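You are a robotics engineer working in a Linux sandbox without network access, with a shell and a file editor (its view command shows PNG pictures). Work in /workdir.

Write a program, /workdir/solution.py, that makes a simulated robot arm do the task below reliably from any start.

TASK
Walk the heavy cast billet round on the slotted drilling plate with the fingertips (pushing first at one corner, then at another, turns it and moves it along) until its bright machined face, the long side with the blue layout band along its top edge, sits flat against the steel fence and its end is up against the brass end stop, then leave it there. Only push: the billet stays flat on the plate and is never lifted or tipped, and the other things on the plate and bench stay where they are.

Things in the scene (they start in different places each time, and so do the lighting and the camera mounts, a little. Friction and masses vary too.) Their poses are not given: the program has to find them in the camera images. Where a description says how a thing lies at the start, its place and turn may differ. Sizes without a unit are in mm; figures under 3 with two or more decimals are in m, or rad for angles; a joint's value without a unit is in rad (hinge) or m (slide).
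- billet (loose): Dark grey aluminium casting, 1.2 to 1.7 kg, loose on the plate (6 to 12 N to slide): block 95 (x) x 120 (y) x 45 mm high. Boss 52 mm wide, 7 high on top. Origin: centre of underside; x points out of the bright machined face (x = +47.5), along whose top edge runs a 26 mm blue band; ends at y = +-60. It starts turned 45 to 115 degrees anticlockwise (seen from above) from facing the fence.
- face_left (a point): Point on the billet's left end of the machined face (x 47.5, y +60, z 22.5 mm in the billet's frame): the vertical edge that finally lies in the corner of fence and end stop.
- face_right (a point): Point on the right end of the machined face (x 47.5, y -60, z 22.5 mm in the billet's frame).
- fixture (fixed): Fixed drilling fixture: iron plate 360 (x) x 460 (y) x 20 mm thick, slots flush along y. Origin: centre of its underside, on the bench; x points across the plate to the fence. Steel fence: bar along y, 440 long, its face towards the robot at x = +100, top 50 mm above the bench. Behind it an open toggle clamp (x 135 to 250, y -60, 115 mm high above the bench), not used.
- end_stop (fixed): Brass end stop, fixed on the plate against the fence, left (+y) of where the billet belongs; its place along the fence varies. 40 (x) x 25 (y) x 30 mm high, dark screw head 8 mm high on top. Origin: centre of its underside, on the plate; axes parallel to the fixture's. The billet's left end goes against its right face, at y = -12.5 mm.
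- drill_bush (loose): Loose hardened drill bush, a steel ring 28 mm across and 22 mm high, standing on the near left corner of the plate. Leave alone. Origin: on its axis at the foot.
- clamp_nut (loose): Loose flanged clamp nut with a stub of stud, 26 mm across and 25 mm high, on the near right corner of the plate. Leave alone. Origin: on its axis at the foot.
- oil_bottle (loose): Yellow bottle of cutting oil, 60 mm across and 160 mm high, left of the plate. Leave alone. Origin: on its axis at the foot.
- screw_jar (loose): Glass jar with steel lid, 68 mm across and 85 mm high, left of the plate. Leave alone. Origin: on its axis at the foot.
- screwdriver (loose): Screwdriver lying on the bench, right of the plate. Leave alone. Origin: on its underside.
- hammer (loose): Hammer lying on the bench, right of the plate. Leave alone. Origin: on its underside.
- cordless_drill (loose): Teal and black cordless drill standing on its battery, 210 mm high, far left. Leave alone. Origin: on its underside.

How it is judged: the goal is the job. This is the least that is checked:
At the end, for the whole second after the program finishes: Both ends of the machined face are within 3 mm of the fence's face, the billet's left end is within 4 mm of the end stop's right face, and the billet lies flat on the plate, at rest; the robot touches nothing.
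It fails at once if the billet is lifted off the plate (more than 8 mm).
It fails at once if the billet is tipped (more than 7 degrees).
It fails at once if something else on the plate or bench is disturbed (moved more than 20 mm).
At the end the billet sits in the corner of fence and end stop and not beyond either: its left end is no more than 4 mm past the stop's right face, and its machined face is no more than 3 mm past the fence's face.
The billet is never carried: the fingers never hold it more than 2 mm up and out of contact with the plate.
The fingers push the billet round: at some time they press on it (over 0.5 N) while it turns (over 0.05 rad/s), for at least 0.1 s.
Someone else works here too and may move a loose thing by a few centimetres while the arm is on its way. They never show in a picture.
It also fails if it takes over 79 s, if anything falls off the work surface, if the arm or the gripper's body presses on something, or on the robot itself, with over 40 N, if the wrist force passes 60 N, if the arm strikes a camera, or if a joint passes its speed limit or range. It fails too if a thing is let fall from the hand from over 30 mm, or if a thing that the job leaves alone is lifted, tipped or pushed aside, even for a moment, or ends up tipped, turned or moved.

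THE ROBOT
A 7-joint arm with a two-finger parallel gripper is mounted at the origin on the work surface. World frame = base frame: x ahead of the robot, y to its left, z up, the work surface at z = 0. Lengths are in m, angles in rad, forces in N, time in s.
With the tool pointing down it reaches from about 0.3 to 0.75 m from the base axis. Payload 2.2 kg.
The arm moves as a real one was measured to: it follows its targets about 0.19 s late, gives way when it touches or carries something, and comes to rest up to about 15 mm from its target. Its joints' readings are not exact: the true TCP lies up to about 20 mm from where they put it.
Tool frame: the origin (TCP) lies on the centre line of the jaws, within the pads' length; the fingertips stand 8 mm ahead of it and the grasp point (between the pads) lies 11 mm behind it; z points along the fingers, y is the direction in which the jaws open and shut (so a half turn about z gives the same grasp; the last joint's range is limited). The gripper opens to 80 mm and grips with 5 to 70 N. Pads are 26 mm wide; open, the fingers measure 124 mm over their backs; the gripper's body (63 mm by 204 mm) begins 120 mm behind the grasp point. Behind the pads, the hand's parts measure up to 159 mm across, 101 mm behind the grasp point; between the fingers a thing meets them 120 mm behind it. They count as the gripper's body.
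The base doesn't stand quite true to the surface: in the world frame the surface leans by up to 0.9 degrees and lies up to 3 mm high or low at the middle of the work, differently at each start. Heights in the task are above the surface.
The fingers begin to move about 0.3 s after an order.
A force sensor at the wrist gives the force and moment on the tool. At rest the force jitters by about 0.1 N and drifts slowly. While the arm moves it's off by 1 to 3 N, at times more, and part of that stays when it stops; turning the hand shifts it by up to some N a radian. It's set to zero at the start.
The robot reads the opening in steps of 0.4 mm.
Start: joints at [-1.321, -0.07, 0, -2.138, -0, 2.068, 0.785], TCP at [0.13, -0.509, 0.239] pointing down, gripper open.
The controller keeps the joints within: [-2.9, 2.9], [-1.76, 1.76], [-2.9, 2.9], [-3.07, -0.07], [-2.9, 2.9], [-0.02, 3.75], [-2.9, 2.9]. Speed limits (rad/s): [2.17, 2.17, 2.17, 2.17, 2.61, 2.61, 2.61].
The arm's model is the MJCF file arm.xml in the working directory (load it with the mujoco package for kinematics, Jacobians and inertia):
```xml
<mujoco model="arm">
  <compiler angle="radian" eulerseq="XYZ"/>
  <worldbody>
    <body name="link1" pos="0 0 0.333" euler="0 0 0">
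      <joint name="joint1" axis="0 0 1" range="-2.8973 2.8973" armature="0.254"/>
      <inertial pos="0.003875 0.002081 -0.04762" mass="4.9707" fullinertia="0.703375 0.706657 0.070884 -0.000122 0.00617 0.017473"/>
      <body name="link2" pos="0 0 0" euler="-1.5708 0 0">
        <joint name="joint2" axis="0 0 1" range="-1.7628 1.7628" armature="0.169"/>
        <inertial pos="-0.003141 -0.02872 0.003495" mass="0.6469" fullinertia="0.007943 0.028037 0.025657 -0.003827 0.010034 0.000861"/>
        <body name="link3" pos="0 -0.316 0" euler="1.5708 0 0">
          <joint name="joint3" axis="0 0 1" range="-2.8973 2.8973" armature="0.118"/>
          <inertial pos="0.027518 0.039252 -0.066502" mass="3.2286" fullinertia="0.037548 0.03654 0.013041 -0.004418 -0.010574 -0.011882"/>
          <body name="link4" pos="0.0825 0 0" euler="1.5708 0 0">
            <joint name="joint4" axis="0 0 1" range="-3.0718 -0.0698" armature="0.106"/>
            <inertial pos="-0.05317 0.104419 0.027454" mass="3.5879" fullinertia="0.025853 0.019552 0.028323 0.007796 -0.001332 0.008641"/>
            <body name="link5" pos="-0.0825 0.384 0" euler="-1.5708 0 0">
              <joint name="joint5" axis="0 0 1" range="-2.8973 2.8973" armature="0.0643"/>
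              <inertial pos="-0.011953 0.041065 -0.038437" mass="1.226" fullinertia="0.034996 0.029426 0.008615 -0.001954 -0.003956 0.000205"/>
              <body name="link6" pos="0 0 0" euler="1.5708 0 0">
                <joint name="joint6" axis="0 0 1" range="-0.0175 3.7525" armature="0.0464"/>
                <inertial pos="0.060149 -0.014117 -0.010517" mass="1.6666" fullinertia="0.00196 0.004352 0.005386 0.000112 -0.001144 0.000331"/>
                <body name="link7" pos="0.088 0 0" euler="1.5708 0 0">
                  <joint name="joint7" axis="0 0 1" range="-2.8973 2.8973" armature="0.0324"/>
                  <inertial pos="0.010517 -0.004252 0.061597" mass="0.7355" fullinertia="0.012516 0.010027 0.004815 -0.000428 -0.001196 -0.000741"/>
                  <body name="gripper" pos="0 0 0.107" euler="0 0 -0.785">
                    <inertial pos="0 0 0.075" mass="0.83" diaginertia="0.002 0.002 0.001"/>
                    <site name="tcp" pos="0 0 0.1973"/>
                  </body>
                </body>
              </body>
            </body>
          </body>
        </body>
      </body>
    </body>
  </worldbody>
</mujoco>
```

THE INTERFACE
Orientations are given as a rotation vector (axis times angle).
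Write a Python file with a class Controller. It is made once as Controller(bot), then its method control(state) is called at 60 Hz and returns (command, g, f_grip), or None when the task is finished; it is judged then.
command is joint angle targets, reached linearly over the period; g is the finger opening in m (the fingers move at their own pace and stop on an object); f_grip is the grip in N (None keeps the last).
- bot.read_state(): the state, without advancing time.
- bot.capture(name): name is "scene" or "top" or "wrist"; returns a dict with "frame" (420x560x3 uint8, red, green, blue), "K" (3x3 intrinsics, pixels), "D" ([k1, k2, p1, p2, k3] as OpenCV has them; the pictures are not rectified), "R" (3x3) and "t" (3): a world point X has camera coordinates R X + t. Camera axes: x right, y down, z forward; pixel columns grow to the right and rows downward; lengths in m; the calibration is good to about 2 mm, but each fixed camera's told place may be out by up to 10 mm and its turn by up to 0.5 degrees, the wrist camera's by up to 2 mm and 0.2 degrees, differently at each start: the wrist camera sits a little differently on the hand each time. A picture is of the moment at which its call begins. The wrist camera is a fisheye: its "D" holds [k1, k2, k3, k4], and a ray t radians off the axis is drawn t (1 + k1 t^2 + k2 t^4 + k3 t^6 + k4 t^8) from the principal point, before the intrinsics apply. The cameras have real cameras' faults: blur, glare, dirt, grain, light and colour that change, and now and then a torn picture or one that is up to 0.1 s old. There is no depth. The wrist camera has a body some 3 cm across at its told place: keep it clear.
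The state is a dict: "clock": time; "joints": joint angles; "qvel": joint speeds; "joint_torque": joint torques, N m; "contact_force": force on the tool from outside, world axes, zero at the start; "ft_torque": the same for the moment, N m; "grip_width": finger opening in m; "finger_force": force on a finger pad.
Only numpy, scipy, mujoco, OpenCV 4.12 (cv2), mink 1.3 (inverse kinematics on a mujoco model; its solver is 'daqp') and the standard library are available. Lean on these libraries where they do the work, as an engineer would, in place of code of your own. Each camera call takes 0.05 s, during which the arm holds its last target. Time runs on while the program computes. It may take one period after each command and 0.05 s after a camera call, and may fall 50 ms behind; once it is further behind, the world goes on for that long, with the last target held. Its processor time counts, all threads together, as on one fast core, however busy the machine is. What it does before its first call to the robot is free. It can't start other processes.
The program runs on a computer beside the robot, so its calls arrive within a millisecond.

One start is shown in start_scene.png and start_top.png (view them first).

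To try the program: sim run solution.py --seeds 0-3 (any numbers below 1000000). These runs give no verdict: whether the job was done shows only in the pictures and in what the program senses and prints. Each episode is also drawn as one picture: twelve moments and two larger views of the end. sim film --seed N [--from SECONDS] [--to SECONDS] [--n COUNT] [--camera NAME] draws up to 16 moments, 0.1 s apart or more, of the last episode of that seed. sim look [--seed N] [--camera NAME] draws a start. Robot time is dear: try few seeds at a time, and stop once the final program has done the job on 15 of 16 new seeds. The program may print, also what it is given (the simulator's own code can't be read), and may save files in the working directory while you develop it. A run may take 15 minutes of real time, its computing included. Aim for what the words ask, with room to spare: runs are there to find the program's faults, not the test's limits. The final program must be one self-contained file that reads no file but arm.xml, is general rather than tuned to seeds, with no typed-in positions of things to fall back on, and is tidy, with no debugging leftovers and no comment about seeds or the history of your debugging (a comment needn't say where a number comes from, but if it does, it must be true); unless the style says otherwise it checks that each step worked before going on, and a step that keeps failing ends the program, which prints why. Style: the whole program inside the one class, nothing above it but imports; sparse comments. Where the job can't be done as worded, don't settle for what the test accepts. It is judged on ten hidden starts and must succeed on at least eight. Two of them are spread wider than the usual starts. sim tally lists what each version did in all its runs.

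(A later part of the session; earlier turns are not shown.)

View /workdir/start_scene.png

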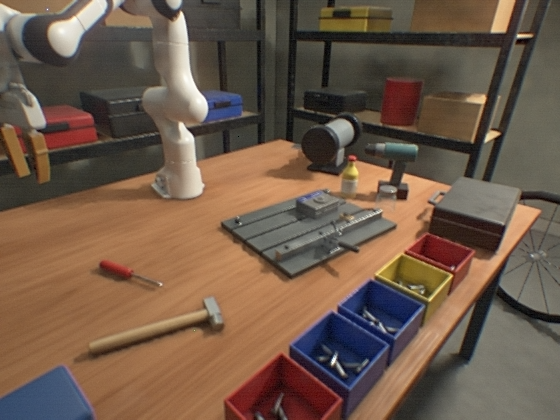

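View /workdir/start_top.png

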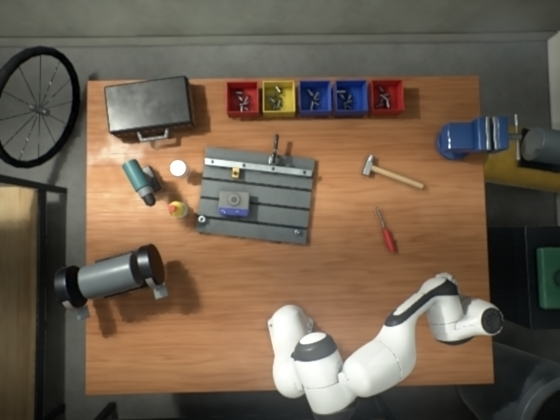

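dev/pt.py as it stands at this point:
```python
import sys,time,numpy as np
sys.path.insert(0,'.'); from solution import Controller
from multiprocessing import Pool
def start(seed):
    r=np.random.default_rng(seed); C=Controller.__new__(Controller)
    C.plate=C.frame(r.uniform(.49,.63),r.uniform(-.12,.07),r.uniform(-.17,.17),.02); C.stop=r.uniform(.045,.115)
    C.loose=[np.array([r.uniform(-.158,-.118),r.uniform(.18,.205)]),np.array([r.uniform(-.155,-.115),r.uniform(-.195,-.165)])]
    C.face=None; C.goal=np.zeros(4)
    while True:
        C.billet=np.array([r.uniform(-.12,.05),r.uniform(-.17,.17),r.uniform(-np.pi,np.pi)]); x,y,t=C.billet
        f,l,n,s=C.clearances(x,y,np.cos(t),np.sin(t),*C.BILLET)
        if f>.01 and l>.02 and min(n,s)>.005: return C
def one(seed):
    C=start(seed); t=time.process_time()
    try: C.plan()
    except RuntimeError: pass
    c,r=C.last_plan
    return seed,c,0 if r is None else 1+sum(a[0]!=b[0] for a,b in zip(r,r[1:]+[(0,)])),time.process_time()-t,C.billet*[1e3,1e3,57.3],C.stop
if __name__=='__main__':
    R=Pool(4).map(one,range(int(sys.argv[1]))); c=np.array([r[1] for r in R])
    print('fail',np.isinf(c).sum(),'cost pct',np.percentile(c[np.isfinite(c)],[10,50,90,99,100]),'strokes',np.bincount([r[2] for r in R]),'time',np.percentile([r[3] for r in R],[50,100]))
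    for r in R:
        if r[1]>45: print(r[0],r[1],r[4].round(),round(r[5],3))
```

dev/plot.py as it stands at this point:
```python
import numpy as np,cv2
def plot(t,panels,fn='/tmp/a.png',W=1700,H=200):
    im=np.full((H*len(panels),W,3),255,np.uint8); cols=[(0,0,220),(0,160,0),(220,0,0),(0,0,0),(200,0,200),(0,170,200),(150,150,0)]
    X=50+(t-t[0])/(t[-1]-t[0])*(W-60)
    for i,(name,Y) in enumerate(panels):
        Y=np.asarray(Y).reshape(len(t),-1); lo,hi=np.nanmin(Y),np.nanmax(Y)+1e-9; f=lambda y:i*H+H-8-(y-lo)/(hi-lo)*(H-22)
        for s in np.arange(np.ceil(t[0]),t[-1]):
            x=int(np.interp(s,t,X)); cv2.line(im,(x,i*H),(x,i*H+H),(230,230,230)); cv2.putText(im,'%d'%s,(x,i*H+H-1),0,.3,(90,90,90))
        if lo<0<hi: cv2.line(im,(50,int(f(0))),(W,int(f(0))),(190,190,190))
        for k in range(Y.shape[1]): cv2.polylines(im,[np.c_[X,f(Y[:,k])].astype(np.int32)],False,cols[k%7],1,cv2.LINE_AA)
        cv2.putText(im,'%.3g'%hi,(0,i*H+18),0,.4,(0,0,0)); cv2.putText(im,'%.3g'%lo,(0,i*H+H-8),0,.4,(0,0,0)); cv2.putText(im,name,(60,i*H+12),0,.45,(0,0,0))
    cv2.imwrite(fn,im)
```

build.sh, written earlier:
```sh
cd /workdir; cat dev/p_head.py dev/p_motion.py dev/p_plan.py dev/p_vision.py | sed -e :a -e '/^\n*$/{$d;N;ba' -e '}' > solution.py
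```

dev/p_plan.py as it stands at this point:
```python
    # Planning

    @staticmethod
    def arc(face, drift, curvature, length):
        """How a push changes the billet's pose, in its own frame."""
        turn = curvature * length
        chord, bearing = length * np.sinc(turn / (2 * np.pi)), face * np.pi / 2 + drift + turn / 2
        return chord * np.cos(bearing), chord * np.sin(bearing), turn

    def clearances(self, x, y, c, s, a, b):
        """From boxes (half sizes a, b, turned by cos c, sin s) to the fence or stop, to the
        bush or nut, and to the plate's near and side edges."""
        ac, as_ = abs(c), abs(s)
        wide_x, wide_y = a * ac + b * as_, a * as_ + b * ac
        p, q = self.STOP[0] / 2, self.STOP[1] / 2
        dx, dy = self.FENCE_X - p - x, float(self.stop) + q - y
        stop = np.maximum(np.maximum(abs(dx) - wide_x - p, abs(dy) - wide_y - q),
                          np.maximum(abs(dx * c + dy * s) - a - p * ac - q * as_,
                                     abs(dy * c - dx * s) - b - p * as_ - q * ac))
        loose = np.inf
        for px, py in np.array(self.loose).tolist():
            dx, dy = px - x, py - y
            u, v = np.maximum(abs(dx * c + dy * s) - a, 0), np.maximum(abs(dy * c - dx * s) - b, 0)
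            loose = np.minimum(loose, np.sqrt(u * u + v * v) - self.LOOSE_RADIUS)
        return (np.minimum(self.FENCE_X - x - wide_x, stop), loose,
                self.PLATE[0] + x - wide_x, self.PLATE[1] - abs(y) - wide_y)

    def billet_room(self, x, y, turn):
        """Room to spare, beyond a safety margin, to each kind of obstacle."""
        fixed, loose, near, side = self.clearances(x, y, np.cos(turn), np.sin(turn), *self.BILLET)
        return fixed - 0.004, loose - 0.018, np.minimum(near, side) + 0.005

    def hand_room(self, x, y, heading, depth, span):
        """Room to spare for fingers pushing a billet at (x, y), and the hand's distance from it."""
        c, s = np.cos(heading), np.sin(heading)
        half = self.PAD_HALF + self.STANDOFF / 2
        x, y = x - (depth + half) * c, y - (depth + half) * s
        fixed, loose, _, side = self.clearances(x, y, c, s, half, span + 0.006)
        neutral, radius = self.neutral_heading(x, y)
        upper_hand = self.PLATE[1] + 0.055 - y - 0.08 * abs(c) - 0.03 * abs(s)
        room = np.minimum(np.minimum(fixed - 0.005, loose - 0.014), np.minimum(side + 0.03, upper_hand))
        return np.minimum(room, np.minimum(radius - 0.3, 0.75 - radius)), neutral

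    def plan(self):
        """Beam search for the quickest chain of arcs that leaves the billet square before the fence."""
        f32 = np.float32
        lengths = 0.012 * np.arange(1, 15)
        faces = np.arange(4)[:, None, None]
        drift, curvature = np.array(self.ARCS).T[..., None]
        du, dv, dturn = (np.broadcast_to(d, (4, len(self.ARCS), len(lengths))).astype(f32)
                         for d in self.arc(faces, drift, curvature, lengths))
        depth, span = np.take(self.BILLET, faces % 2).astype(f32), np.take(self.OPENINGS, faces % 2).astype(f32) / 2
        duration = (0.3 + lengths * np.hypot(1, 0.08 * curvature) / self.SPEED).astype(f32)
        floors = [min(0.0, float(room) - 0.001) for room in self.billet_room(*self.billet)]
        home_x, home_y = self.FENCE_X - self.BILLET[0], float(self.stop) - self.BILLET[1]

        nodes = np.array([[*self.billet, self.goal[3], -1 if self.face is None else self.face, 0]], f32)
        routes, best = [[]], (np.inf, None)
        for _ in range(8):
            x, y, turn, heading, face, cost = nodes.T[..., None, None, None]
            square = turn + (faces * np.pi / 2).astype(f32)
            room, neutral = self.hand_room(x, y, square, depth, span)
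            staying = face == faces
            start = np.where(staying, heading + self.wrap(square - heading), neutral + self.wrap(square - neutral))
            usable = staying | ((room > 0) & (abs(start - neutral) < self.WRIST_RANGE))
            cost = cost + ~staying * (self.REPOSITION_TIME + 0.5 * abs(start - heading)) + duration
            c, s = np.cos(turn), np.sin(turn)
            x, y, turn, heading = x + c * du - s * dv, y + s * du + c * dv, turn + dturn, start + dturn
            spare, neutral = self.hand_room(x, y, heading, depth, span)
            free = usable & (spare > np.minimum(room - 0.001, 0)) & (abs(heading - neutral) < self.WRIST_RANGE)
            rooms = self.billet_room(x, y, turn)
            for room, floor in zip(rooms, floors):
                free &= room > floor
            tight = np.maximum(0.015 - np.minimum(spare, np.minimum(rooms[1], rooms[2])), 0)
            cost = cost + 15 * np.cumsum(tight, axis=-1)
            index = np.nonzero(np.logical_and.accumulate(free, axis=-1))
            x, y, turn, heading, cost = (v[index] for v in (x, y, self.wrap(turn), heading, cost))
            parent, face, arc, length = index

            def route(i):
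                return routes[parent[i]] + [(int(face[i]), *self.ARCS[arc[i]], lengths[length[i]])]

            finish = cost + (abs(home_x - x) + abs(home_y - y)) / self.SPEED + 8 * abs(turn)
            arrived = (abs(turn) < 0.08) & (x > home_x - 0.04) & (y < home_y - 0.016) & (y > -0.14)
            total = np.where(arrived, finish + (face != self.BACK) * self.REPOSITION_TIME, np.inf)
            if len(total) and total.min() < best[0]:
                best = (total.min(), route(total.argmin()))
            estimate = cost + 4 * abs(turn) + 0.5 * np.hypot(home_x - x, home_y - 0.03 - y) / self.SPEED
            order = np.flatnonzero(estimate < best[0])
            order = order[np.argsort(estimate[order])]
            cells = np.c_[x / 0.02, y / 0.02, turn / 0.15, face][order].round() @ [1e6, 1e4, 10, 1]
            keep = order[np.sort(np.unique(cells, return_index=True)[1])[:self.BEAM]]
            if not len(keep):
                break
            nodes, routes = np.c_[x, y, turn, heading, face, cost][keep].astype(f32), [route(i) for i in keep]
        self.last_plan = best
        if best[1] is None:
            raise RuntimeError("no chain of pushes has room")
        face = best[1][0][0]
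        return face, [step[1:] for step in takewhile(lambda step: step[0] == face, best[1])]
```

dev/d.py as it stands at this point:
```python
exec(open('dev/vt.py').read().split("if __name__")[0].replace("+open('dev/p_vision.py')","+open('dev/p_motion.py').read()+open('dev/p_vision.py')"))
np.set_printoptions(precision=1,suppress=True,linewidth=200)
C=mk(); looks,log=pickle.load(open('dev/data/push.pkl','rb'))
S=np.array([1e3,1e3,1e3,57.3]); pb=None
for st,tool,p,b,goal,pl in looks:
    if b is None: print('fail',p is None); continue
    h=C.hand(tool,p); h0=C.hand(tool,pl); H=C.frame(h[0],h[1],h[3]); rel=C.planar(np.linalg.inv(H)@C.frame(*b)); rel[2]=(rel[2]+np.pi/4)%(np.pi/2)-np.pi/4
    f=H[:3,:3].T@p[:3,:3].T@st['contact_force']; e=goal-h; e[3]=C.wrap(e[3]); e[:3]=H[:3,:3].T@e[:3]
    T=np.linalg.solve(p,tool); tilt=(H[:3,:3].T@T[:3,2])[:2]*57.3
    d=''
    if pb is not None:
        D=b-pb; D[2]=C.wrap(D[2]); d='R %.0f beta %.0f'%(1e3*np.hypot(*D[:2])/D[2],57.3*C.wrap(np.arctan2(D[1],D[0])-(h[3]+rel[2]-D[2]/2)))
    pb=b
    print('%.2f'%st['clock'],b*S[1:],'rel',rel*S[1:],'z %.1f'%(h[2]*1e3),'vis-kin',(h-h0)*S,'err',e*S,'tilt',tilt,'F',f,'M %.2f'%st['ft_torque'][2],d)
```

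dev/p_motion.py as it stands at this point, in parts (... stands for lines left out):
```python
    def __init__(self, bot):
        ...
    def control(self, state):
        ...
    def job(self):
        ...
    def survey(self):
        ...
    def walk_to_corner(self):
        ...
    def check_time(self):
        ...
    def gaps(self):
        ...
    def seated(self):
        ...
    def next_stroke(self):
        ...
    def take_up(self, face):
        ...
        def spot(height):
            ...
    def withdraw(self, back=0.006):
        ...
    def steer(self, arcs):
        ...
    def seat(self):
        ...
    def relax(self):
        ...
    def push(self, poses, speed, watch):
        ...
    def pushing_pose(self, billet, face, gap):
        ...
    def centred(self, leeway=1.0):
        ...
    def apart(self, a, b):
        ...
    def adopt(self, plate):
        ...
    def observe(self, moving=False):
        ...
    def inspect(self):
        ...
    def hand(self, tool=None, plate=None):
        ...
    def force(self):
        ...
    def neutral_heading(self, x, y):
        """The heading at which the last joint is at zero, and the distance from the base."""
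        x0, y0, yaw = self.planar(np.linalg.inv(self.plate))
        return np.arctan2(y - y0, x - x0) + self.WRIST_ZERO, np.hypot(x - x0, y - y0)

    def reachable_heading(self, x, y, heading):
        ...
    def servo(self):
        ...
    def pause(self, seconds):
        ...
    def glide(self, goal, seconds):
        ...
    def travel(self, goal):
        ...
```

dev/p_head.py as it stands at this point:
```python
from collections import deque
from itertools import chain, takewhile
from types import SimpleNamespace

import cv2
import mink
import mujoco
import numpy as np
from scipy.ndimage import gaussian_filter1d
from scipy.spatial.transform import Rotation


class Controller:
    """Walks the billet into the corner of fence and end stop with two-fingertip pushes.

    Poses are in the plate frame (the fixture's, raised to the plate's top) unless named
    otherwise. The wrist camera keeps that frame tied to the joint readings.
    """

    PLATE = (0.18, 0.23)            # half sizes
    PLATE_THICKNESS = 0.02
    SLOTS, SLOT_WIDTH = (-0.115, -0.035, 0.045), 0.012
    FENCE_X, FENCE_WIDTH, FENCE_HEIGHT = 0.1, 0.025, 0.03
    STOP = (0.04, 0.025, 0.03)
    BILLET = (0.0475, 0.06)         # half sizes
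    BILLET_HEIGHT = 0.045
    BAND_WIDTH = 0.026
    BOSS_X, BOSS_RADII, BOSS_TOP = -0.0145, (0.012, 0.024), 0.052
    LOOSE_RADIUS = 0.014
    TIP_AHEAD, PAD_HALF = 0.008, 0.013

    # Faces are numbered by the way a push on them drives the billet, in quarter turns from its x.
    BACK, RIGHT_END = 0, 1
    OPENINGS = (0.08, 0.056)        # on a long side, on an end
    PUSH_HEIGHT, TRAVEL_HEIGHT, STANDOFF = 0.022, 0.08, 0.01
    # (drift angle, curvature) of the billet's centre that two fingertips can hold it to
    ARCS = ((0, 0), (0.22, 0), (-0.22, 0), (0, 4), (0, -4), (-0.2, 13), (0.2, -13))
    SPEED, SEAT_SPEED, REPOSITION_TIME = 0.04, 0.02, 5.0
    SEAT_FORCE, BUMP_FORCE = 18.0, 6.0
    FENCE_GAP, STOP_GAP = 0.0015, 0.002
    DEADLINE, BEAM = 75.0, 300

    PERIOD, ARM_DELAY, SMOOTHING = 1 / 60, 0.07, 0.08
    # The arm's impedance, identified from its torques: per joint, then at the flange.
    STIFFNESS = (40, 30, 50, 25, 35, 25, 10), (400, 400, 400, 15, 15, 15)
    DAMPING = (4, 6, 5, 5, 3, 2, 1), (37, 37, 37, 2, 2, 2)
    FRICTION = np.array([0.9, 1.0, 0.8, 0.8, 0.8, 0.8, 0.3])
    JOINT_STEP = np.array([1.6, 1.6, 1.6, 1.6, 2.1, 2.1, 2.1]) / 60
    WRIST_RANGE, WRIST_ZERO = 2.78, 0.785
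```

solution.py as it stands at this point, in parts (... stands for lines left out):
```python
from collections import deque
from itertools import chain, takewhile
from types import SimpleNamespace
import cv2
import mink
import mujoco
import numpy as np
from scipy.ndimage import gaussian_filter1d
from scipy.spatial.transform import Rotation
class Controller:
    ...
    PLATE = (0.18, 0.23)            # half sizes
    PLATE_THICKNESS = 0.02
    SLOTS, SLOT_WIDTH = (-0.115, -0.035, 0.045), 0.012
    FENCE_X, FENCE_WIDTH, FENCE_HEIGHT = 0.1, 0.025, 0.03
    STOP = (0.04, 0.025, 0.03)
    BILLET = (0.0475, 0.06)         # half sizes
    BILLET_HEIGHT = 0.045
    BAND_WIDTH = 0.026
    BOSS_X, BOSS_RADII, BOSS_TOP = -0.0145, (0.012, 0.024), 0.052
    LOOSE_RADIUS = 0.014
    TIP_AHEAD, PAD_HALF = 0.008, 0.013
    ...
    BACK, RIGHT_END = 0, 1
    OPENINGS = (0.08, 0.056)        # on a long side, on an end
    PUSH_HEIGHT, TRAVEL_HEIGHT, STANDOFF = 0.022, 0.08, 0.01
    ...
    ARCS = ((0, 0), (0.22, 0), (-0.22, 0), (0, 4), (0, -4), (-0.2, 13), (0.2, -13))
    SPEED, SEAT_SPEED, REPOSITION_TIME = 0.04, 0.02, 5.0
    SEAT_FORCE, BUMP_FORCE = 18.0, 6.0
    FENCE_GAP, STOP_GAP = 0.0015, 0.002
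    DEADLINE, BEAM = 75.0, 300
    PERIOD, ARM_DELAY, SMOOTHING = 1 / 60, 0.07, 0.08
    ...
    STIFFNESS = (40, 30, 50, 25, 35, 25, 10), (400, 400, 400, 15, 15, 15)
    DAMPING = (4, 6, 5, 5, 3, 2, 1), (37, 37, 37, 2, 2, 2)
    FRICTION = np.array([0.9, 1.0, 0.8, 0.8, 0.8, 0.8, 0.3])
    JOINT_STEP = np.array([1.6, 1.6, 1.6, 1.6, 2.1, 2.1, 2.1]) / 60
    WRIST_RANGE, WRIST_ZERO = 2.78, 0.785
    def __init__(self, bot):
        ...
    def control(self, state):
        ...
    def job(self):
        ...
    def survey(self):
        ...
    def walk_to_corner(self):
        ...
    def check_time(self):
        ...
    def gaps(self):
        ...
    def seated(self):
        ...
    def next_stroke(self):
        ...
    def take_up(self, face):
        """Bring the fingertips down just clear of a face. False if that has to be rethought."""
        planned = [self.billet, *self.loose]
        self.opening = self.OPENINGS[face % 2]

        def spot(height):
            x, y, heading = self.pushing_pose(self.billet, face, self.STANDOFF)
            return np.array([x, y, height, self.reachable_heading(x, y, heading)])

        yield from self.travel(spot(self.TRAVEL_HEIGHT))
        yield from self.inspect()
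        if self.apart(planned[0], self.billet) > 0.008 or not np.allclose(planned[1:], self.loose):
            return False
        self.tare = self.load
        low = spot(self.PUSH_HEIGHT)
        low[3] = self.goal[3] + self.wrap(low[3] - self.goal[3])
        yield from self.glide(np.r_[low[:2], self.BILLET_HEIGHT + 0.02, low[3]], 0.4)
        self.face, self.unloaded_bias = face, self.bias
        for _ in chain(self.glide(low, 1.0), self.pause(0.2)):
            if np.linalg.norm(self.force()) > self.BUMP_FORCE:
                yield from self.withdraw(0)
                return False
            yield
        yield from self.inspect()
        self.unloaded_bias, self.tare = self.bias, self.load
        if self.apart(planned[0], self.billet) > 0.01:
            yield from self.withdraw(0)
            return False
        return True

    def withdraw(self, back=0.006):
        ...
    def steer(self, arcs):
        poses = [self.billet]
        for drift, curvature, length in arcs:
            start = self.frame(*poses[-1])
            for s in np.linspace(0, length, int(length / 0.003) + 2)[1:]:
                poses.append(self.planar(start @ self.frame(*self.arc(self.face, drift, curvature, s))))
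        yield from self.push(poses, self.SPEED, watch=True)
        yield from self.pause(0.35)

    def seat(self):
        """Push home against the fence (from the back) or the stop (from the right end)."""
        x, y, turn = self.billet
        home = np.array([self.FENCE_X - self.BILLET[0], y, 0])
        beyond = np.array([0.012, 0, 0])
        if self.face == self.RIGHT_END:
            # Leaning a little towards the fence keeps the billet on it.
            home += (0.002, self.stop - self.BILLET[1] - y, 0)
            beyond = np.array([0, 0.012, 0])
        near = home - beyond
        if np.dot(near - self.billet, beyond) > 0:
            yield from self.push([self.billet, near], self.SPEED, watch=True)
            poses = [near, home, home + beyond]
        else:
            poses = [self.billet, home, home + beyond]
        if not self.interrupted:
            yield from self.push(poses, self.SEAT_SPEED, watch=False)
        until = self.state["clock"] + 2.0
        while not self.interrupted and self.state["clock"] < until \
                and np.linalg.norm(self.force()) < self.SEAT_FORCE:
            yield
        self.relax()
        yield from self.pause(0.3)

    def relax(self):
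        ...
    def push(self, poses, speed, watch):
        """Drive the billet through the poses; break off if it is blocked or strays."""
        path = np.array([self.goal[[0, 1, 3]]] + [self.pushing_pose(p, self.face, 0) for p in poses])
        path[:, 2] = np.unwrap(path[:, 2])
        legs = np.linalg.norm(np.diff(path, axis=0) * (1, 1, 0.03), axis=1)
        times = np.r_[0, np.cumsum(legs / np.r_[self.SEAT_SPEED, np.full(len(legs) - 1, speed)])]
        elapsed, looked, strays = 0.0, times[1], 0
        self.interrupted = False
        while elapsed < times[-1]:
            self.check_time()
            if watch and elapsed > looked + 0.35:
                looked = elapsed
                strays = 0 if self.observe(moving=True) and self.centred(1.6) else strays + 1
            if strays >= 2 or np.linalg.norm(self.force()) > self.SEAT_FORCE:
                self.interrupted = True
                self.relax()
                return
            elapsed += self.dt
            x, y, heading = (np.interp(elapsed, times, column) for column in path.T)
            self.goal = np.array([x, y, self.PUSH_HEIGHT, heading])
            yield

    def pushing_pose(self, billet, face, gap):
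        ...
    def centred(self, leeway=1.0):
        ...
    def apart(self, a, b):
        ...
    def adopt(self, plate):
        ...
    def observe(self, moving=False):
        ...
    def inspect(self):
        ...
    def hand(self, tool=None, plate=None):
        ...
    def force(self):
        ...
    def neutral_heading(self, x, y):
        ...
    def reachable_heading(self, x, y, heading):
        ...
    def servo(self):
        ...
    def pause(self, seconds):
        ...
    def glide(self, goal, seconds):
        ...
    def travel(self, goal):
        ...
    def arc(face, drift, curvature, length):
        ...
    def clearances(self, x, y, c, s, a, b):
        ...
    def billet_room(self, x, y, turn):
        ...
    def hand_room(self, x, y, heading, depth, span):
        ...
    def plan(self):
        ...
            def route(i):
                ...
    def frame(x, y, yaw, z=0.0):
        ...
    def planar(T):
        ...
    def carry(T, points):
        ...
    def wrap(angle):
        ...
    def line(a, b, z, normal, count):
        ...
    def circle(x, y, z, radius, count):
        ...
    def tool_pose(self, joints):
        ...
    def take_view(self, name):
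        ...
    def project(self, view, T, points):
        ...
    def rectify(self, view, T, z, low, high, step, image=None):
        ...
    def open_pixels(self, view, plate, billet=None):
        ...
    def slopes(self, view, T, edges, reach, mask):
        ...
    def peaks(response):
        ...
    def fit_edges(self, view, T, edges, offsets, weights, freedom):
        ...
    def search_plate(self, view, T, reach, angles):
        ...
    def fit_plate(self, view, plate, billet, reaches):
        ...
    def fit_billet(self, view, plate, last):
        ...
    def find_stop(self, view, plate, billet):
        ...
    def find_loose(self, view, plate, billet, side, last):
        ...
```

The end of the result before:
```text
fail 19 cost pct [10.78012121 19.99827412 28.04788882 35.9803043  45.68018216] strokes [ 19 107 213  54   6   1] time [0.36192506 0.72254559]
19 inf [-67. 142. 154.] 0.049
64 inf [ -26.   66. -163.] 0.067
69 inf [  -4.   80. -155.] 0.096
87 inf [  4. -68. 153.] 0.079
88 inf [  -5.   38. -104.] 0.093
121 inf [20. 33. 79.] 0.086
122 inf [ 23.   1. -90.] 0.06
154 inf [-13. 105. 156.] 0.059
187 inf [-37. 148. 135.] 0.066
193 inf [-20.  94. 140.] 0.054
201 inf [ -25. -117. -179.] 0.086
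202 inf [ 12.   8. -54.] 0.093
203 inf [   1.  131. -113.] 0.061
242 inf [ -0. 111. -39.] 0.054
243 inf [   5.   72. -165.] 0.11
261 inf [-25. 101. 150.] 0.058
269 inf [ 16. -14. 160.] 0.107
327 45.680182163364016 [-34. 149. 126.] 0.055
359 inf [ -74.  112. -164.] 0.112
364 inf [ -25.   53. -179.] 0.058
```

```bash
cd /workdir; cat > dev/pt2.py <<'E'
import sys; sys.path.insert(0,'dev'); from pt import *
S=[19,64,69,87,88,121,122,154,187,193,201,202,203,242,243,261,269,359,364]
def v(a):
    for k,x in a.items(): setattr(Controller,k,x)
    return [round(one(s)[1]) if np.isfinite(one(s)[1]) else None for s in S]
V=[{'WRIST_RANGE':9},{'WRIST_RANGE':2.86},{'BEAM':1200},{'STANDOFF':.006},{'OPENINGS':(.04,.03)},{'ARCS':Controller.ARCS+((-.3,20),(.3,-20))}]
for a,r in zip(V,Pool(4,maxtasksperchild=1).map(v,V,1)): print(list(a),r)
E
OMP_NUM_THREADS=1 OPENBLAS_NUM_THREADS=1 python dev/pt2.py
```

```text
['WRIST_RANGE'] [30, 23, 24, 23, None, None, None, 29, 29, 28, None, None, 14, 21, 25, 27, 24, 21, 30]
['WRIST_RANGE'] [44, None, 31, None, None, None, None, 36, None, 37, None, None, None, 22, None, None, 39, 23, None]
['BEAM'] [48, 33, 30, 29, None, None, None, 42, None, 40, 28, None, None, None, 29, 37, 33, 34, 38]
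['STANDOFF'] [None, None, None, None, 22, None, None, 38, 38, None, None, None, 40, None, None, 40, None, None, 32]
['OPENINGS'] [None, None, 31, 28, 15, None, 26, 37, 44, 41, None, 17, None, 40, None, None, 29, 34, None]
['ARCS'] [38, 23, 26, 27, 18, None, None, 33, 38, 31, 21, 10, None, None, None, 31, 28, 22, None]
```

```bash
cd /workdir; python - <<'E'
s=open('dev/p_plan.py').read()
s=s[:s.index("    def plan(self)")]
s+='''    def expand(self, nodes, floors):
        """Every collision-free arc from each node. A node is a row of billet x, y and turn,
        hand heading, face, cost so far, and the parent, arc and length that led to it."""
        parent, face = np.divmod(np.arange(4 * len(nodes)), 4)
        x, y, turn, heading, held, cost = nodes[parent, :6].T
        square = turn + face * np.pi / 2
        room, neutral = self.hand_room(x, y, square, face)
        staying = held == face
        about = np.where(staying, heading, neutral)
        start = about + self.wrap(square - about)
        cost = cost + ~staying * (self.REPOSITION_TIME + 0.5 * abs(start - heading))
        usable = staying | ((room > 0) & (abs(start - neutral) < self.WRIST_RANGE))
        parent, face = parent[usable], face[usable]
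        x, y, turn, square, start, cost, room = (
            v[usable, None, None].astype(np.float32) for v in (x, y, turn, square, start, cost, room))

        drift, curvature = np.array(self.ARCS, np.float32).T[..., None]
        lengths = np.arange(1, 17, dtype=np.float32) * 0.01
        ahead, aside, swing = self.arc(0, drift, curvature, lengths)
        c, s = np.cos(square), np.sin(square)
        x, y = x + c * ahead - s * aside, y + s * ahead + c * aside
        turn, heading = turn + swing, start + swing
        spare, neutral = self.hand_room(x, y, heading, face[:, None, None])
        free = (spare > np.minimum(room - 0.001, 0)) & (abs(heading - neutral) < self.WRIST_RANGE)
        rooms = self.billet_room(x, y, turn)
        for room, floor in zip(rooms, floors):
            free &= room > floor
        tight = np.maximum(0.015 - np.minimum(spare, np.minimum(rooms[1], rooms[2])), 0)
        cost = cost + 0.4 + lengths * np.hypot(1, 0.08 * curvature) / self.SPEED + 15 * tight.cumsum(-1)
        row, arc, length = index = np.nonzero(np.logical_and.accumulate(free, axis=-1))
        return np.c_[x[index], y[index], self.wrap(turn[index]), heading[index], face[row],
                     cost[index], parent[row], arc, lengths[length]]

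    def plan(self):
        """Best-first search for a quick chain of arcs that leaves the billet square before the
        fence. Returns the first face and the arcs to follow on it."""
        floors = [min(0.0, float(room) - 0.001) for room in self.billet_room(*self.billet)]
        home_x, home_y = self.FENCE_X - self.BILLET[0], self.stop - self.BILLET[1]
        nodes = np.array([[*self.billet, self.goal[3], -1 if self.face is None else self.face, 0, -1, 0, 0]])
        estimates, cheapest = np.zeros(1), np.full((40, 40, 48, 4), np.inf)
        best, best_cost = None, np.inf
        for sweep in range(150):
            batch = np.argsort(estimates)[:self.BATCH]
            batch = batch[estimates[batch] < best_cost]
            if not len(batch) or (best is not None and sweep > 20):
                break
            estimates[batch] = np.inf
            new = self.expand(nodes[batch], floors)
            new[:, 6] = batch[new[:, 6].astype(int)]
            x, y, turn, _, face, cost = new[:, :6].T
            rest = np.hypot(home_x - x, home_y - y) / self.SPEED + 6 * abs(turn)
            arrived = (abs(turn) < 0.08) & (x > home_x - 0.04) & (y < home_y - 0.016) & (y > -0.14)
            total = np.where(arrived, cost + rest + (face != self.BACK) * self.REPOSITION_TIME, np.inf)
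            if arrived.any() and total.min() < best_cost:
                best, best_cost = new[total.argmin()], total.min()
            cells = np.ravel_multi_index(np.floor([x / 0.014, y / 0.014, turn * 24 / np.pi, face]).astype(int),
                                         cheapest.shape, mode="wrap")
            better = np.flatnonzero(cost < cheapest.flat[cells] - 0.5)
            better = better[np.argsort(cost[better])]
            better = better[np.unique(cells[better], return_index=True)[1]]
            cheapest.flat[cells[better]] = cost[better]
            nodes, estimates = np.r_[nodes, new[better]], np.r_[estimates, (cost + rest)[better]]
        if best is None:
            self.last_plan = (np.inf, None)
            raise RuntimeError("no chain of pushes has room")
        route = []
        while best[6] >= 0:
            route.insert(0, (int(best[4]), *self.ARCS[int(best[7])], best[8]))
            best = nodes[int(best[6])]
        self.last_plan = (best_cost, route)
        face = route[0][0]
        return face, [step[1:] for step in takewhile(lambda step: step[0] == face, route)]

'''
s=s.replace('''    def hand_room(self, x, y, heading, depth, span):
        """Room to spare for fingers pushing a billet at (x, y), and the hand's distance from it."""
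''','''    def hand_room(self, x, y, heading, face):
        """Room to spare for the hand pushing a billet at (x, y), and its neutral heading there."""
        depth, span = np.float32(self.BILLET)[face % 2], np.float32(self.OPENINGS)[face % 2] / 2
''')
open('dev/p_plan.py','w').write(s)
s=open('dev/p_motion.py').read()
s=s.replace("x0, y0, yaw = self.planar(np.linalg.inv(self.plate))","x0, y0, _ = np.linalg.inv(self.plate)[:3, 3].tolist()")
open('dev/p_motion.py','w').write(s)
E
sed -i 's/DEADLINE, BEAM = 75.0, 300/DEADLINE, BATCH = 75.0, 150/' dev/p_head.py; sh dev/build.sh; OMP_NUM_THREADS=1 OPENBLAS_NUM_THREADS=1 python dev/pt.py 400
cat > dev/lsim.py <<'E'
"""Local stand-in: identified arm, box billet, faked vision."""
import sys,time,numpy as np,mujoco,io,contextlib
from types import SimpleNamespace as NS
from collections import deque
sys.path.insert(0,'.'); sys.path.insert(0,'dev')
from solution import Controller
from pt import start
from multiprocessing import Pool
class Bot:
    def __init__(s,seed):
        s.r=r=np.random.default_rng(seed); C=start(seed); s.P=C.plate; s.stop=C.stop; s.loose=C.loose; px,py,yaw=C.planar(C.plate)
        x=open('arm.xml').read(); mf=r.uniform(.4,1.0); mp=r.uniform(.3,.7); s.info=(round(mf,2),round(mp,2))
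        fing=''.join(f'<body name="f{i}" gravcomp="1"><inertial pos="0 0 0" mass=".01" diaginertia="1e-5 1e-5 1e-5"/><geom name="f{i}" type="mesh" mesh="f{i}" friction="{mf}" priority="2" contype="2" conaffinity="1"/></body>' for i in (0,1))
        x=x.replace('<site name="tcp"',fing+'<site name="tcp"').replace('<body name="link','<body gravcomp="1" name="link').replace('<body name="gripper"','<body gravcomp="1" name="gripper"')
        for j,f in enumerate(np.array([.9,1,.8,.8,.8,.8,.3])*r.uniform(.75,1.25,7)): x=x.replace(f'name="joint{j+1}"',f'name="joint{j+1}" frictionloss="{f}" solimpfriction=".99 .999 .001"')
        me=''.join(f'<mesh name="f{i}" vertex="'+' '.join(f'{a} {sg*b} {c+.1973}' for a in(-.013,.013) for b,c in((0,.008),(.002,.008),(0,-.06),(.022,-.06)))+'"/>' for i,sg in enumerate((1,-1)))
        B=C.plate@C.frame(*C.billet); bx,by,bt=C.planar(B)
        w=f'''<body pos="{px} {py} .02" euler="0 0 {yaw}"><geom name="plate" type="box" size=".18 .23 .01" pos="0 0 -.01" friction="{mp}" priority="1"/><geom name="fence" type="box" size=".0125 .22 .015" pos=".1125 0 .015" friction="{mp}" priority="1"/>
        <geom name="stop" type="box" size=".02 .0125 .015" pos=".08 {C.stop+.0125} .015" friction="{mp}" priority="1"/>'''+''.join(f'<geom name="loose{i}" type="cylinder" size=".014 .012" pos="{l[0]} {l[1]} .012"/>' for i,l in enumerate(C.loose))+f'''</body>
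        <body name="billet" pos="{bx} {by} .02" euler="0 0 {bt}"><freejoint/><geom name="billet" type="box" size=".0475 .06 .0225" pos="0 0 .0225" mass="{r.uniform(1.2,1.7)}"/></body></worldbody>'''
        x=x.replace('</worldbody>',w).replace('<worldbody>',f'<option timestep="0.00208333" integrator="implicitfast" cone="elliptic" impratio="5"/><default><geom solref=".006 1"/></default><asset>{me}</asset><worldbody>')
        s.m=m=mujoco.MjModel.from_xml_string(x); s.d=d=mujoco.MjData(m); d.qpos[:7]=[-1.321,-.07,0,-2.138,0,2.068,.785]; mujoco.mj_forward(m,d)
        s.u=d.qpos[:7].copy(); s.buf=deque([s.u]*30,maxlen=30); s.g=s.gc=.08; s.off=r.normal(0,.006,7); s.F=np.zeros(3); s.n=np.zeros(3); s.peak=0; s.bad=set(); s.tilt=0; s.vmax=0; s.tb=r.normal(0,.3,7)*[1,1,1,1,.3,.3,.1]; s.fp=m.body_pos[[m.body('f0').id,m.body('f1').id]].copy()
    def step(s,u,n=8):
        m,d=s.m,s.d; u0=s.u
        jp=np.zeros((3,m.nv));jr=jp.copy(); mujoco.mj_jacBody(m,d,jp,jr,m.body('gripper').id); J=np.r_[jp,jr][:,:7]
        K,D=(np.diag(a)+J.T*b@J for a,b in(Controller.STIFFNESS,Controller.DAMPING))
        s.g+=np.clip(s.gc-s.g,-n*1e-4,n*1e-4)
        for i,sg in enumerate((1,-1)): m.body_pos[m.body(f'f{i}').id,1]=sg*s.g/2; m.body_sameframe[m.body(f'f{i}').id]=0
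        for i in range(n):
            s.buf.append(u0+(u-u0)*(i+1)/n); d.qfrc_applied[:7]=K@(s.buf[0]-d.qpos[:7]-s.off)-D@d.qvel[:7]+s.tb; mujoco.mj_step(m,d)
        s.u=u; F=np.zeros(3); f=np.zeros(6)
        for i,c in enumerate(d.contact):
            a,b=m.geom(c.geom1).name,m.geom(c.geom2).name; mujoco.mj_contactForce(m,d,i,f); w=c.frame.reshape(3,3).T@f[:3]
            fa,fb=a in('f0','f1'),b in('f0','f1'); F+=w*(fb-1*fa)
            if ((fa or fb) and 'billet' not in(a,b)) or 'loose' in a+b: s.bad.add(a+'-'+b)
        s.F=F; s.peak=max(s.peak,np.linalg.norm(F)); s.tilt=max(s.tilt,np.degrees(np.arccos(min(1,d.body('billet').xmat[8])))); s.vmax=max(s.vmax,(abs(d.qvel[:7])/([2.17]*4+[2.61]*3)).max())
    def read_state(s):
        s.n=.7*s.n+s.r.normal(0,.5,3)*min(1,.1+5*abs(s.d.qvel[:7]).max())
        return dict(clock=s.d.time,joints=s.d.qpos[:7]+s.off,qvel=s.d.qvel[:7].copy(),contact_force=s.F+s.n,grip_width=s.g)
    def billet(s):
        T=np.eye(4); b=s.d.body('billet'); T[:3,:3]=b.xmat.reshape(3,3); T[:3,3]=b.xpos; return Controller.planar(np.linalg.solve(s.P,T))
class Fake(Controller):
    def take_view(s,n):
        b=s.bot; tool=s.tool_pose(b.read_state()['joints']); true=s.tool_pose(b.d.qpos[:7])
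        v=NS(tool=tool,plate=tool@np.linalg.solve(true,b.P)@s.frame(*b.r.normal(0,[4e-4,4e-4,1e-3])),billet=b.billet()+b.r.normal(0,[3e-4,3e-4,2e-3])); b.step(b.u,24); return v
    def search_plate(s,v,*a): return v.plate
    def fit_plate(s,v,*a): return v.plate
    def fit_billet(s,v,*a): return v.billet
    def find_stop(s,*a): return s.bot.stop
    def find_loose(s,v,p,b,side,l): return s.bot.loose[side<0]
    def plan(s):
        t=time.process_time(); r=super().plan(); s.bot.step(s.bot.u,int(480*(time.process_time()-t))+1); return r
    def next_stroke(s):
        r=super().next_stroke(); print('%.1f'%s.state['clock'],(s.billet*[1e3,1e3,57.3]).round(1),r[0],np.round(r[1],2).tolist()); return r
def run(seed,show=False):
    b=Bot(seed); b.u=b.u+b.off; b.buf.extend([b.u]*30); o=io.StringIO(); L=[]
    with contextlib.redirect_stdout(o):
        C=Fake(b)
        while b.d.time<85:
            r=C.control(b.read_state())
            if r is None: break
            b.gc=r[1]; b.step(r[0]); L.append(np.r_[b.d.time,(C.goal-C.hand())[:3]*1e3,b.F,C.hand()[2]*1e3,C.bias])
    C.billet=b.billet(); g=C.gaps()*1e3; ok=abs(g[:2]).max()<3 and abs(g[2])<4 and b.d.time<79
    if show:
        from plot import plot; L=np.array(L); plot(L[:,0],[('err',np.clip(L[:,1:4],-20,20)),('F',L[:,4:7]),('z',np.minimum(L[:,7],40)),('bias',L[:,8:])]); print(o.getvalue())
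    return '%d %s t=%.0f gaps %s peak %.0f tilt %.1f v %.2f %s %s n=%d %s'%(seed,'ok' if ok else 'FAIL',b.d.time,g.round(1),b.peak,b.tilt,b.vmax,b.bad or '',b.info,o.getvalue().count('\n')-1,'' if ok else o.getvalue().split('\n')[-2])
if __name__=='__main__':
    if len(sys.argv)==2: print(run(int(sys.argv[1]),True))
    else:
        for l in Pool(4).imap(run,range(int(sys.argv[1]),int(sys.argv[2]))): print(l)
E
export OMP_NUM_THREADS=1 OPENBLAS_NUM_THREADS=1; time python dev/lsim.py 0
```

View /tmp/a.png

```text
fail 7 cost pct [10.41796466 19.99809253 27.90333675 37.0309275  41.21747066] strokes [  7 109 226  50   8] time [0.04150149 0.45189512]
19 inf [-67. 142. 154.] 0.049
121 inf [20. 33. 79.] 0.086
122 inf [ 23.   1. -90.] 0.06
187 inf [-37. 148. 135.] 0.066
202 inf [ 12.   8. -54.] 0.093
203 inf [   1.  131. -113.] 0.061
242 inf [ -0. 111. -39.] 0.054
2.5 [-27.2 148.  113.7] 1 [[0.22, 0.0, 0.07], [0.2, -13.0, 0.02]]
11.4 [-104.9   97.   101.1] 3 [[0.2, -13.0, 0.1], [0.0, -4.0, 0.1], [0.22, 0.0, 0.01]]
19.2 [-87.1 102.6  89.6] 3 [[-0.22, 0.0, 0.03]]
20.9 [-56.9  99.8  89.8] 2 [[0.22, 0.0, 0.15], [0.0, -4.0, 0.06]]
27.6 [-50.6  72.   89.8] 2 [[0.22, 0.0, 0.14], [0.2, -13.0, 0.03]]
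28.7 [-47.6  54.9  89.7] 2 [[0.22, 0.0, 0.12], [0.2, -13.0, 0.03]]
29.9 [-45.9  47.5  89.6] 2 [[0.22, 0.0, 0.11], [0.2, -13.0, 0.03]]
31.3 [-41.5  18.5  89.3] 2 [[0.22, 0.0, 0.08], [0.2, -13.0, 0.03]]
32.7 [-37.5  -4.8  89.1] 2 [[0.22, 0.0, 0.06], [0.2, -13.0, 0.03]]
35.2 [-27.4 -70.5  85.1] 2 [[0.22, 0.0, 0.01], [0.2, -13.0, 0.02]]
36.7 [ -28.2 -100.2   71.3] 0 [[0.2, -13.0, 0.09]]
44.9 [-19.3 -74.2  51.8] 0 [[0.2, -13.0, 0.07]]
49.4 [ 38.9 -35.7   2.7] 0 []
54.3 [ 52.6 -35.8   0.2] 1 []
60.8 [ 52.8 -23.1   0.1] 1 []
61.1 [ 52.7 -22.9   0.2] 1 []
61.5 [ 52.4 -22.6   0.2] 1 []
61.9 [ 52.5 -22.7  -0.2] 1 []
Giving up at 62.3 s: four tries in a row did not move the billet as planned

0 FAIL t=64 gaps [0.  0.  8.9] peak 40 tilt 0.1 v 0.75  (0.78, 0.41) n=18 Giving up at 62.3 s: four tries in a row did not move the billet as planned

real	0m9.108s
user	0m9.025s
sys	0m0.076s
```

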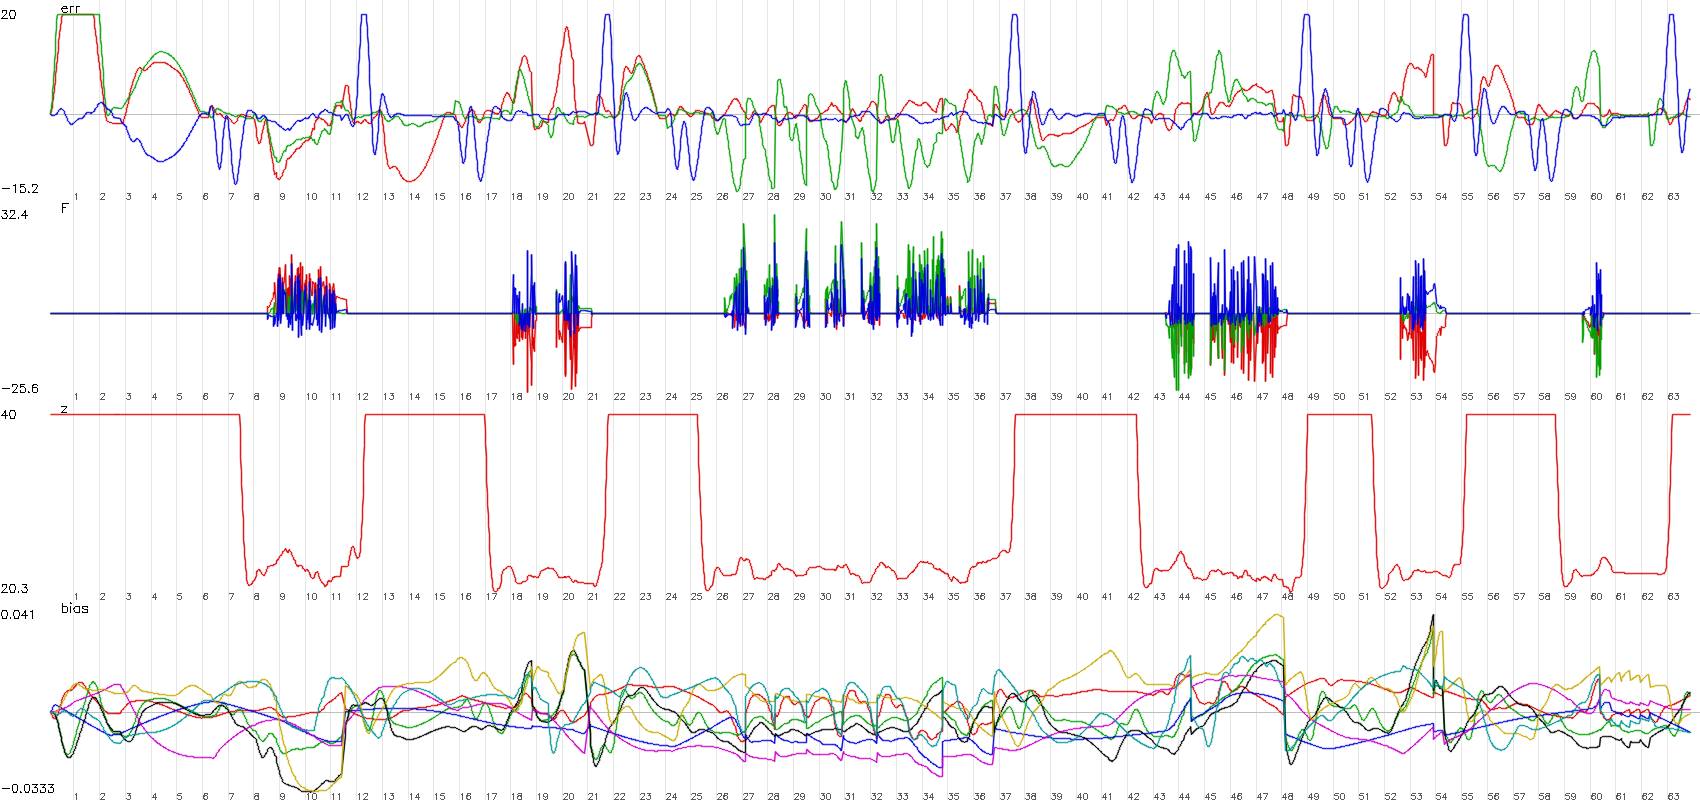

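```bash
cd /workdir; python - <<'E'
s=open('dev/p_motion.py').read()
a=s.index("        near = home - beyond"); b=s.index("        self.relax()\n        yield from self.pause(0.3)")
s=s[:a]+'''        poses, free = [self.billet, home, home + beyond], True
        if np.dot(home - 1.5 * beyond - self.billet, beyond) > 0:
            free = yield from self.push([self.billet, home - beyond], self.SPEED, watch=True)
            poses[0] = home - beyond
        if free and (yield from self.push(poses, self.SEAT_SPEED, watch=False)):
            for _ in self.pause(2.0):
                if np.linalg.norm(self.force()) > self.SEAT_FORCE:
                    break
                yield
'''+s[b:]
s=s.replace("        self.interrupted = False\n","").replace('''                self.interrupted = True
                self.relax()
                return
''','''                return False
''').replace('''self.PUSH_HEIGHT, heading])
            yield
''','''self.PUSH_HEIGHT, heading])
            yield
        return True
''').replace('''        yield from self.push(poses, self.SPEED, watch=True)
        yield from self.pause(0.35)''','''        if not (yield from self.push(poses, self.SPEED, watch=True)):
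            self.relax()
        yield from self.pause(0.35)''').replace("break off if it is blocked or strays","False if it was blocked or strayed")
open('dev/p_motion.py','w').write(s)
s=open('dev/lsim.py').read()
s=s.replace(' cone="elliptic" impratio="5"','').replace('solref=".006 1"','solref=".012 1"').replace("s.F=F; s.peak=max(s.peak,np.linalg.norm(F))","s.F=.6*s.F+.4*F; s.peak=max(s.peak,np.linalg.norm(s.F))")
open('dev/lsim.py','w').write(s)
E
sh dev/build.sh; export OMP_NUM_THREADS=1 OPENBLAS_NUM_THREADS=1; time python dev/lsim.py 0 16
cat > dev/wrap_tail.py <<'E'

Base=Controller
class Controller(Base):
    def __init__(s,bot):
        s.L=[];s.O=[];s.pics=[]; s.fits=None; cap=bot.capture
        class B:
            read_state=staticmethod(bot.read_state)
            def capture(_,n):
                st=bot.read_state(); c=cap(n); s.pics.append((n,c,st)); return c
        super().__init__(B())
    def observe(s,moving=False):
        p0=s.plate; b0=s.billet; r=super().observe(moving)
        s.O.append(dict(t=s.state['clock'],ok=r,moving=moving,billet=s.billet,b0=b0,seen=getattr(s,'seen_hand',None),kin=s.hand(None,p0),goal=s.goal.copy(),face=s.face,stop=s.stop,loose=s.loose,p0=p0,p=s.plate,pic=len(s.pics)-1,F=s.force(),M=s.state['ft_torque'])); return r
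    def next_stroke(s):
        r=super().next_stroke(); print('%.1f'%s.state['clock'],(s.billet*[1e3,1e3,57.3]).round(1),(s.gaps()*1e3).round(1),r[0],np.round(r[1],2).tolist()); return r
    def control(s,st):
        r=super().control(st); s.L.append((st,s.goal.copy(),s.hand(),s.bias))
        if r is None:
            import pickle,time
            name='dev/data/run_%d.pkl'%(time.time_ns()//1000%10**11); print(name,'stop %.1f'%(1e3*(s.stop or 0)),[None if l is None else (l*1e3).round() for l in s.loose],'unseen',sum(not o['ok'] for o in s.O),'of',len(s.O))
            for n,c,_ in s.pics: c['frame']=cv2.imencode('.png',c['frame'],[cv2.IMWRITE_PNG_COMPRESSION,1])[1] if 0 else c['frame']
            pickle.dump((s.L,s.O,s.pics),open(name,'wb'))
        return r
E
cat >> dev/build.sh <<'E'
cat solution.py dev/wrap_tail.py > dev/logged.py
E
sh dev/build.sh; df -h /workdir | tail -1
```

```text
0 FAIL t=32 gaps [ 147.7   27.7 -150. ] peak 15 tilt 0.1 v 0.72  (0.78, 0.41) n=4 Giving up at 30.6 s: no chain of pushes has room
1 ok t=38 gaps [0.  0.2 0.1] peak 21 tilt 0.1 v 0.79  (0.71, 0.68) n=5 
2 ok t=28 gaps [0.3 0.7 0.1] peak 21 tilt 0.1 v 0.71  (0.56, 0.42) n=4 
3 ok t=40 gaps [0.  0.  0.2] peak 19 tilt 0.1 v 0.66  (0.45, 0.39) n=5 
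4 ok t=50 gaps [0. 0. 0.] peak 20 tilt 0.1 v 0.74  (0.97, 0.5) n=6 
5 FAIL t=31 gaps [ 75.4   0.  -10.4] peak 21 tilt 0.1 v 0.74  (0.88, 0.62) n=3 Giving up at 30.9 s: no chain of pushes has room
6 ok t=54 gaps [0.  0.5 0.2] peak 19 tilt 0.1 v 0.76  (0.72, 0.44) n=7 
7 ok t=41 gaps [0.  0.2 0.1] peak 27 tilt 0.1 v 0.67  (0.78, 0.66) n=7 
8 ok t=40 gaps [0.  0.5 0.1] peak 24 tilt 0.1 v 0.67  (0.6, 0.69) n=11 
9 ok t=34 gaps [0.  0.  0.1] peak 22 tilt 0.1 v 0.66  (0.92, 0.41) n=4 
10 FAIL t=11 gaps [ 92.4   4.9 -26.4] peak 13 tilt 0.1 v 0.46  (0.97, 0.38) n=1 Giving up at 11.2 s: no chain of pushes has room
11 ok t=34 gaps [0.  0.  0.1] peak 20 tilt 0.1 v 0.72  (0.48, 0.5) n=4 
12 ok t=41 gaps [0.  0.1 0. ] peak 26 tilt 0.1 v 0.80  (0.55, 0.68) n=8 
13 ok t=27 gaps [0.6 0.5 1.4] peak 22 tilt 0.1 v 0.67  (0.92, 0.64) n=4 
14 ok t=52 gaps [0. 0. 0.] peak 20 tilt 0.1 v 0.74  (0.9, 0.44) n=7 
15 ok t=55 gaps [0.  0.1 0. ] peak 24 tilt 0.1 v 0.75  (0.82, 0.63) n=9 
/dev/vda        252G  2.2G   80G   3% /

real	0m21.474s
user	1m9.112s
sys	0m0.350s
```

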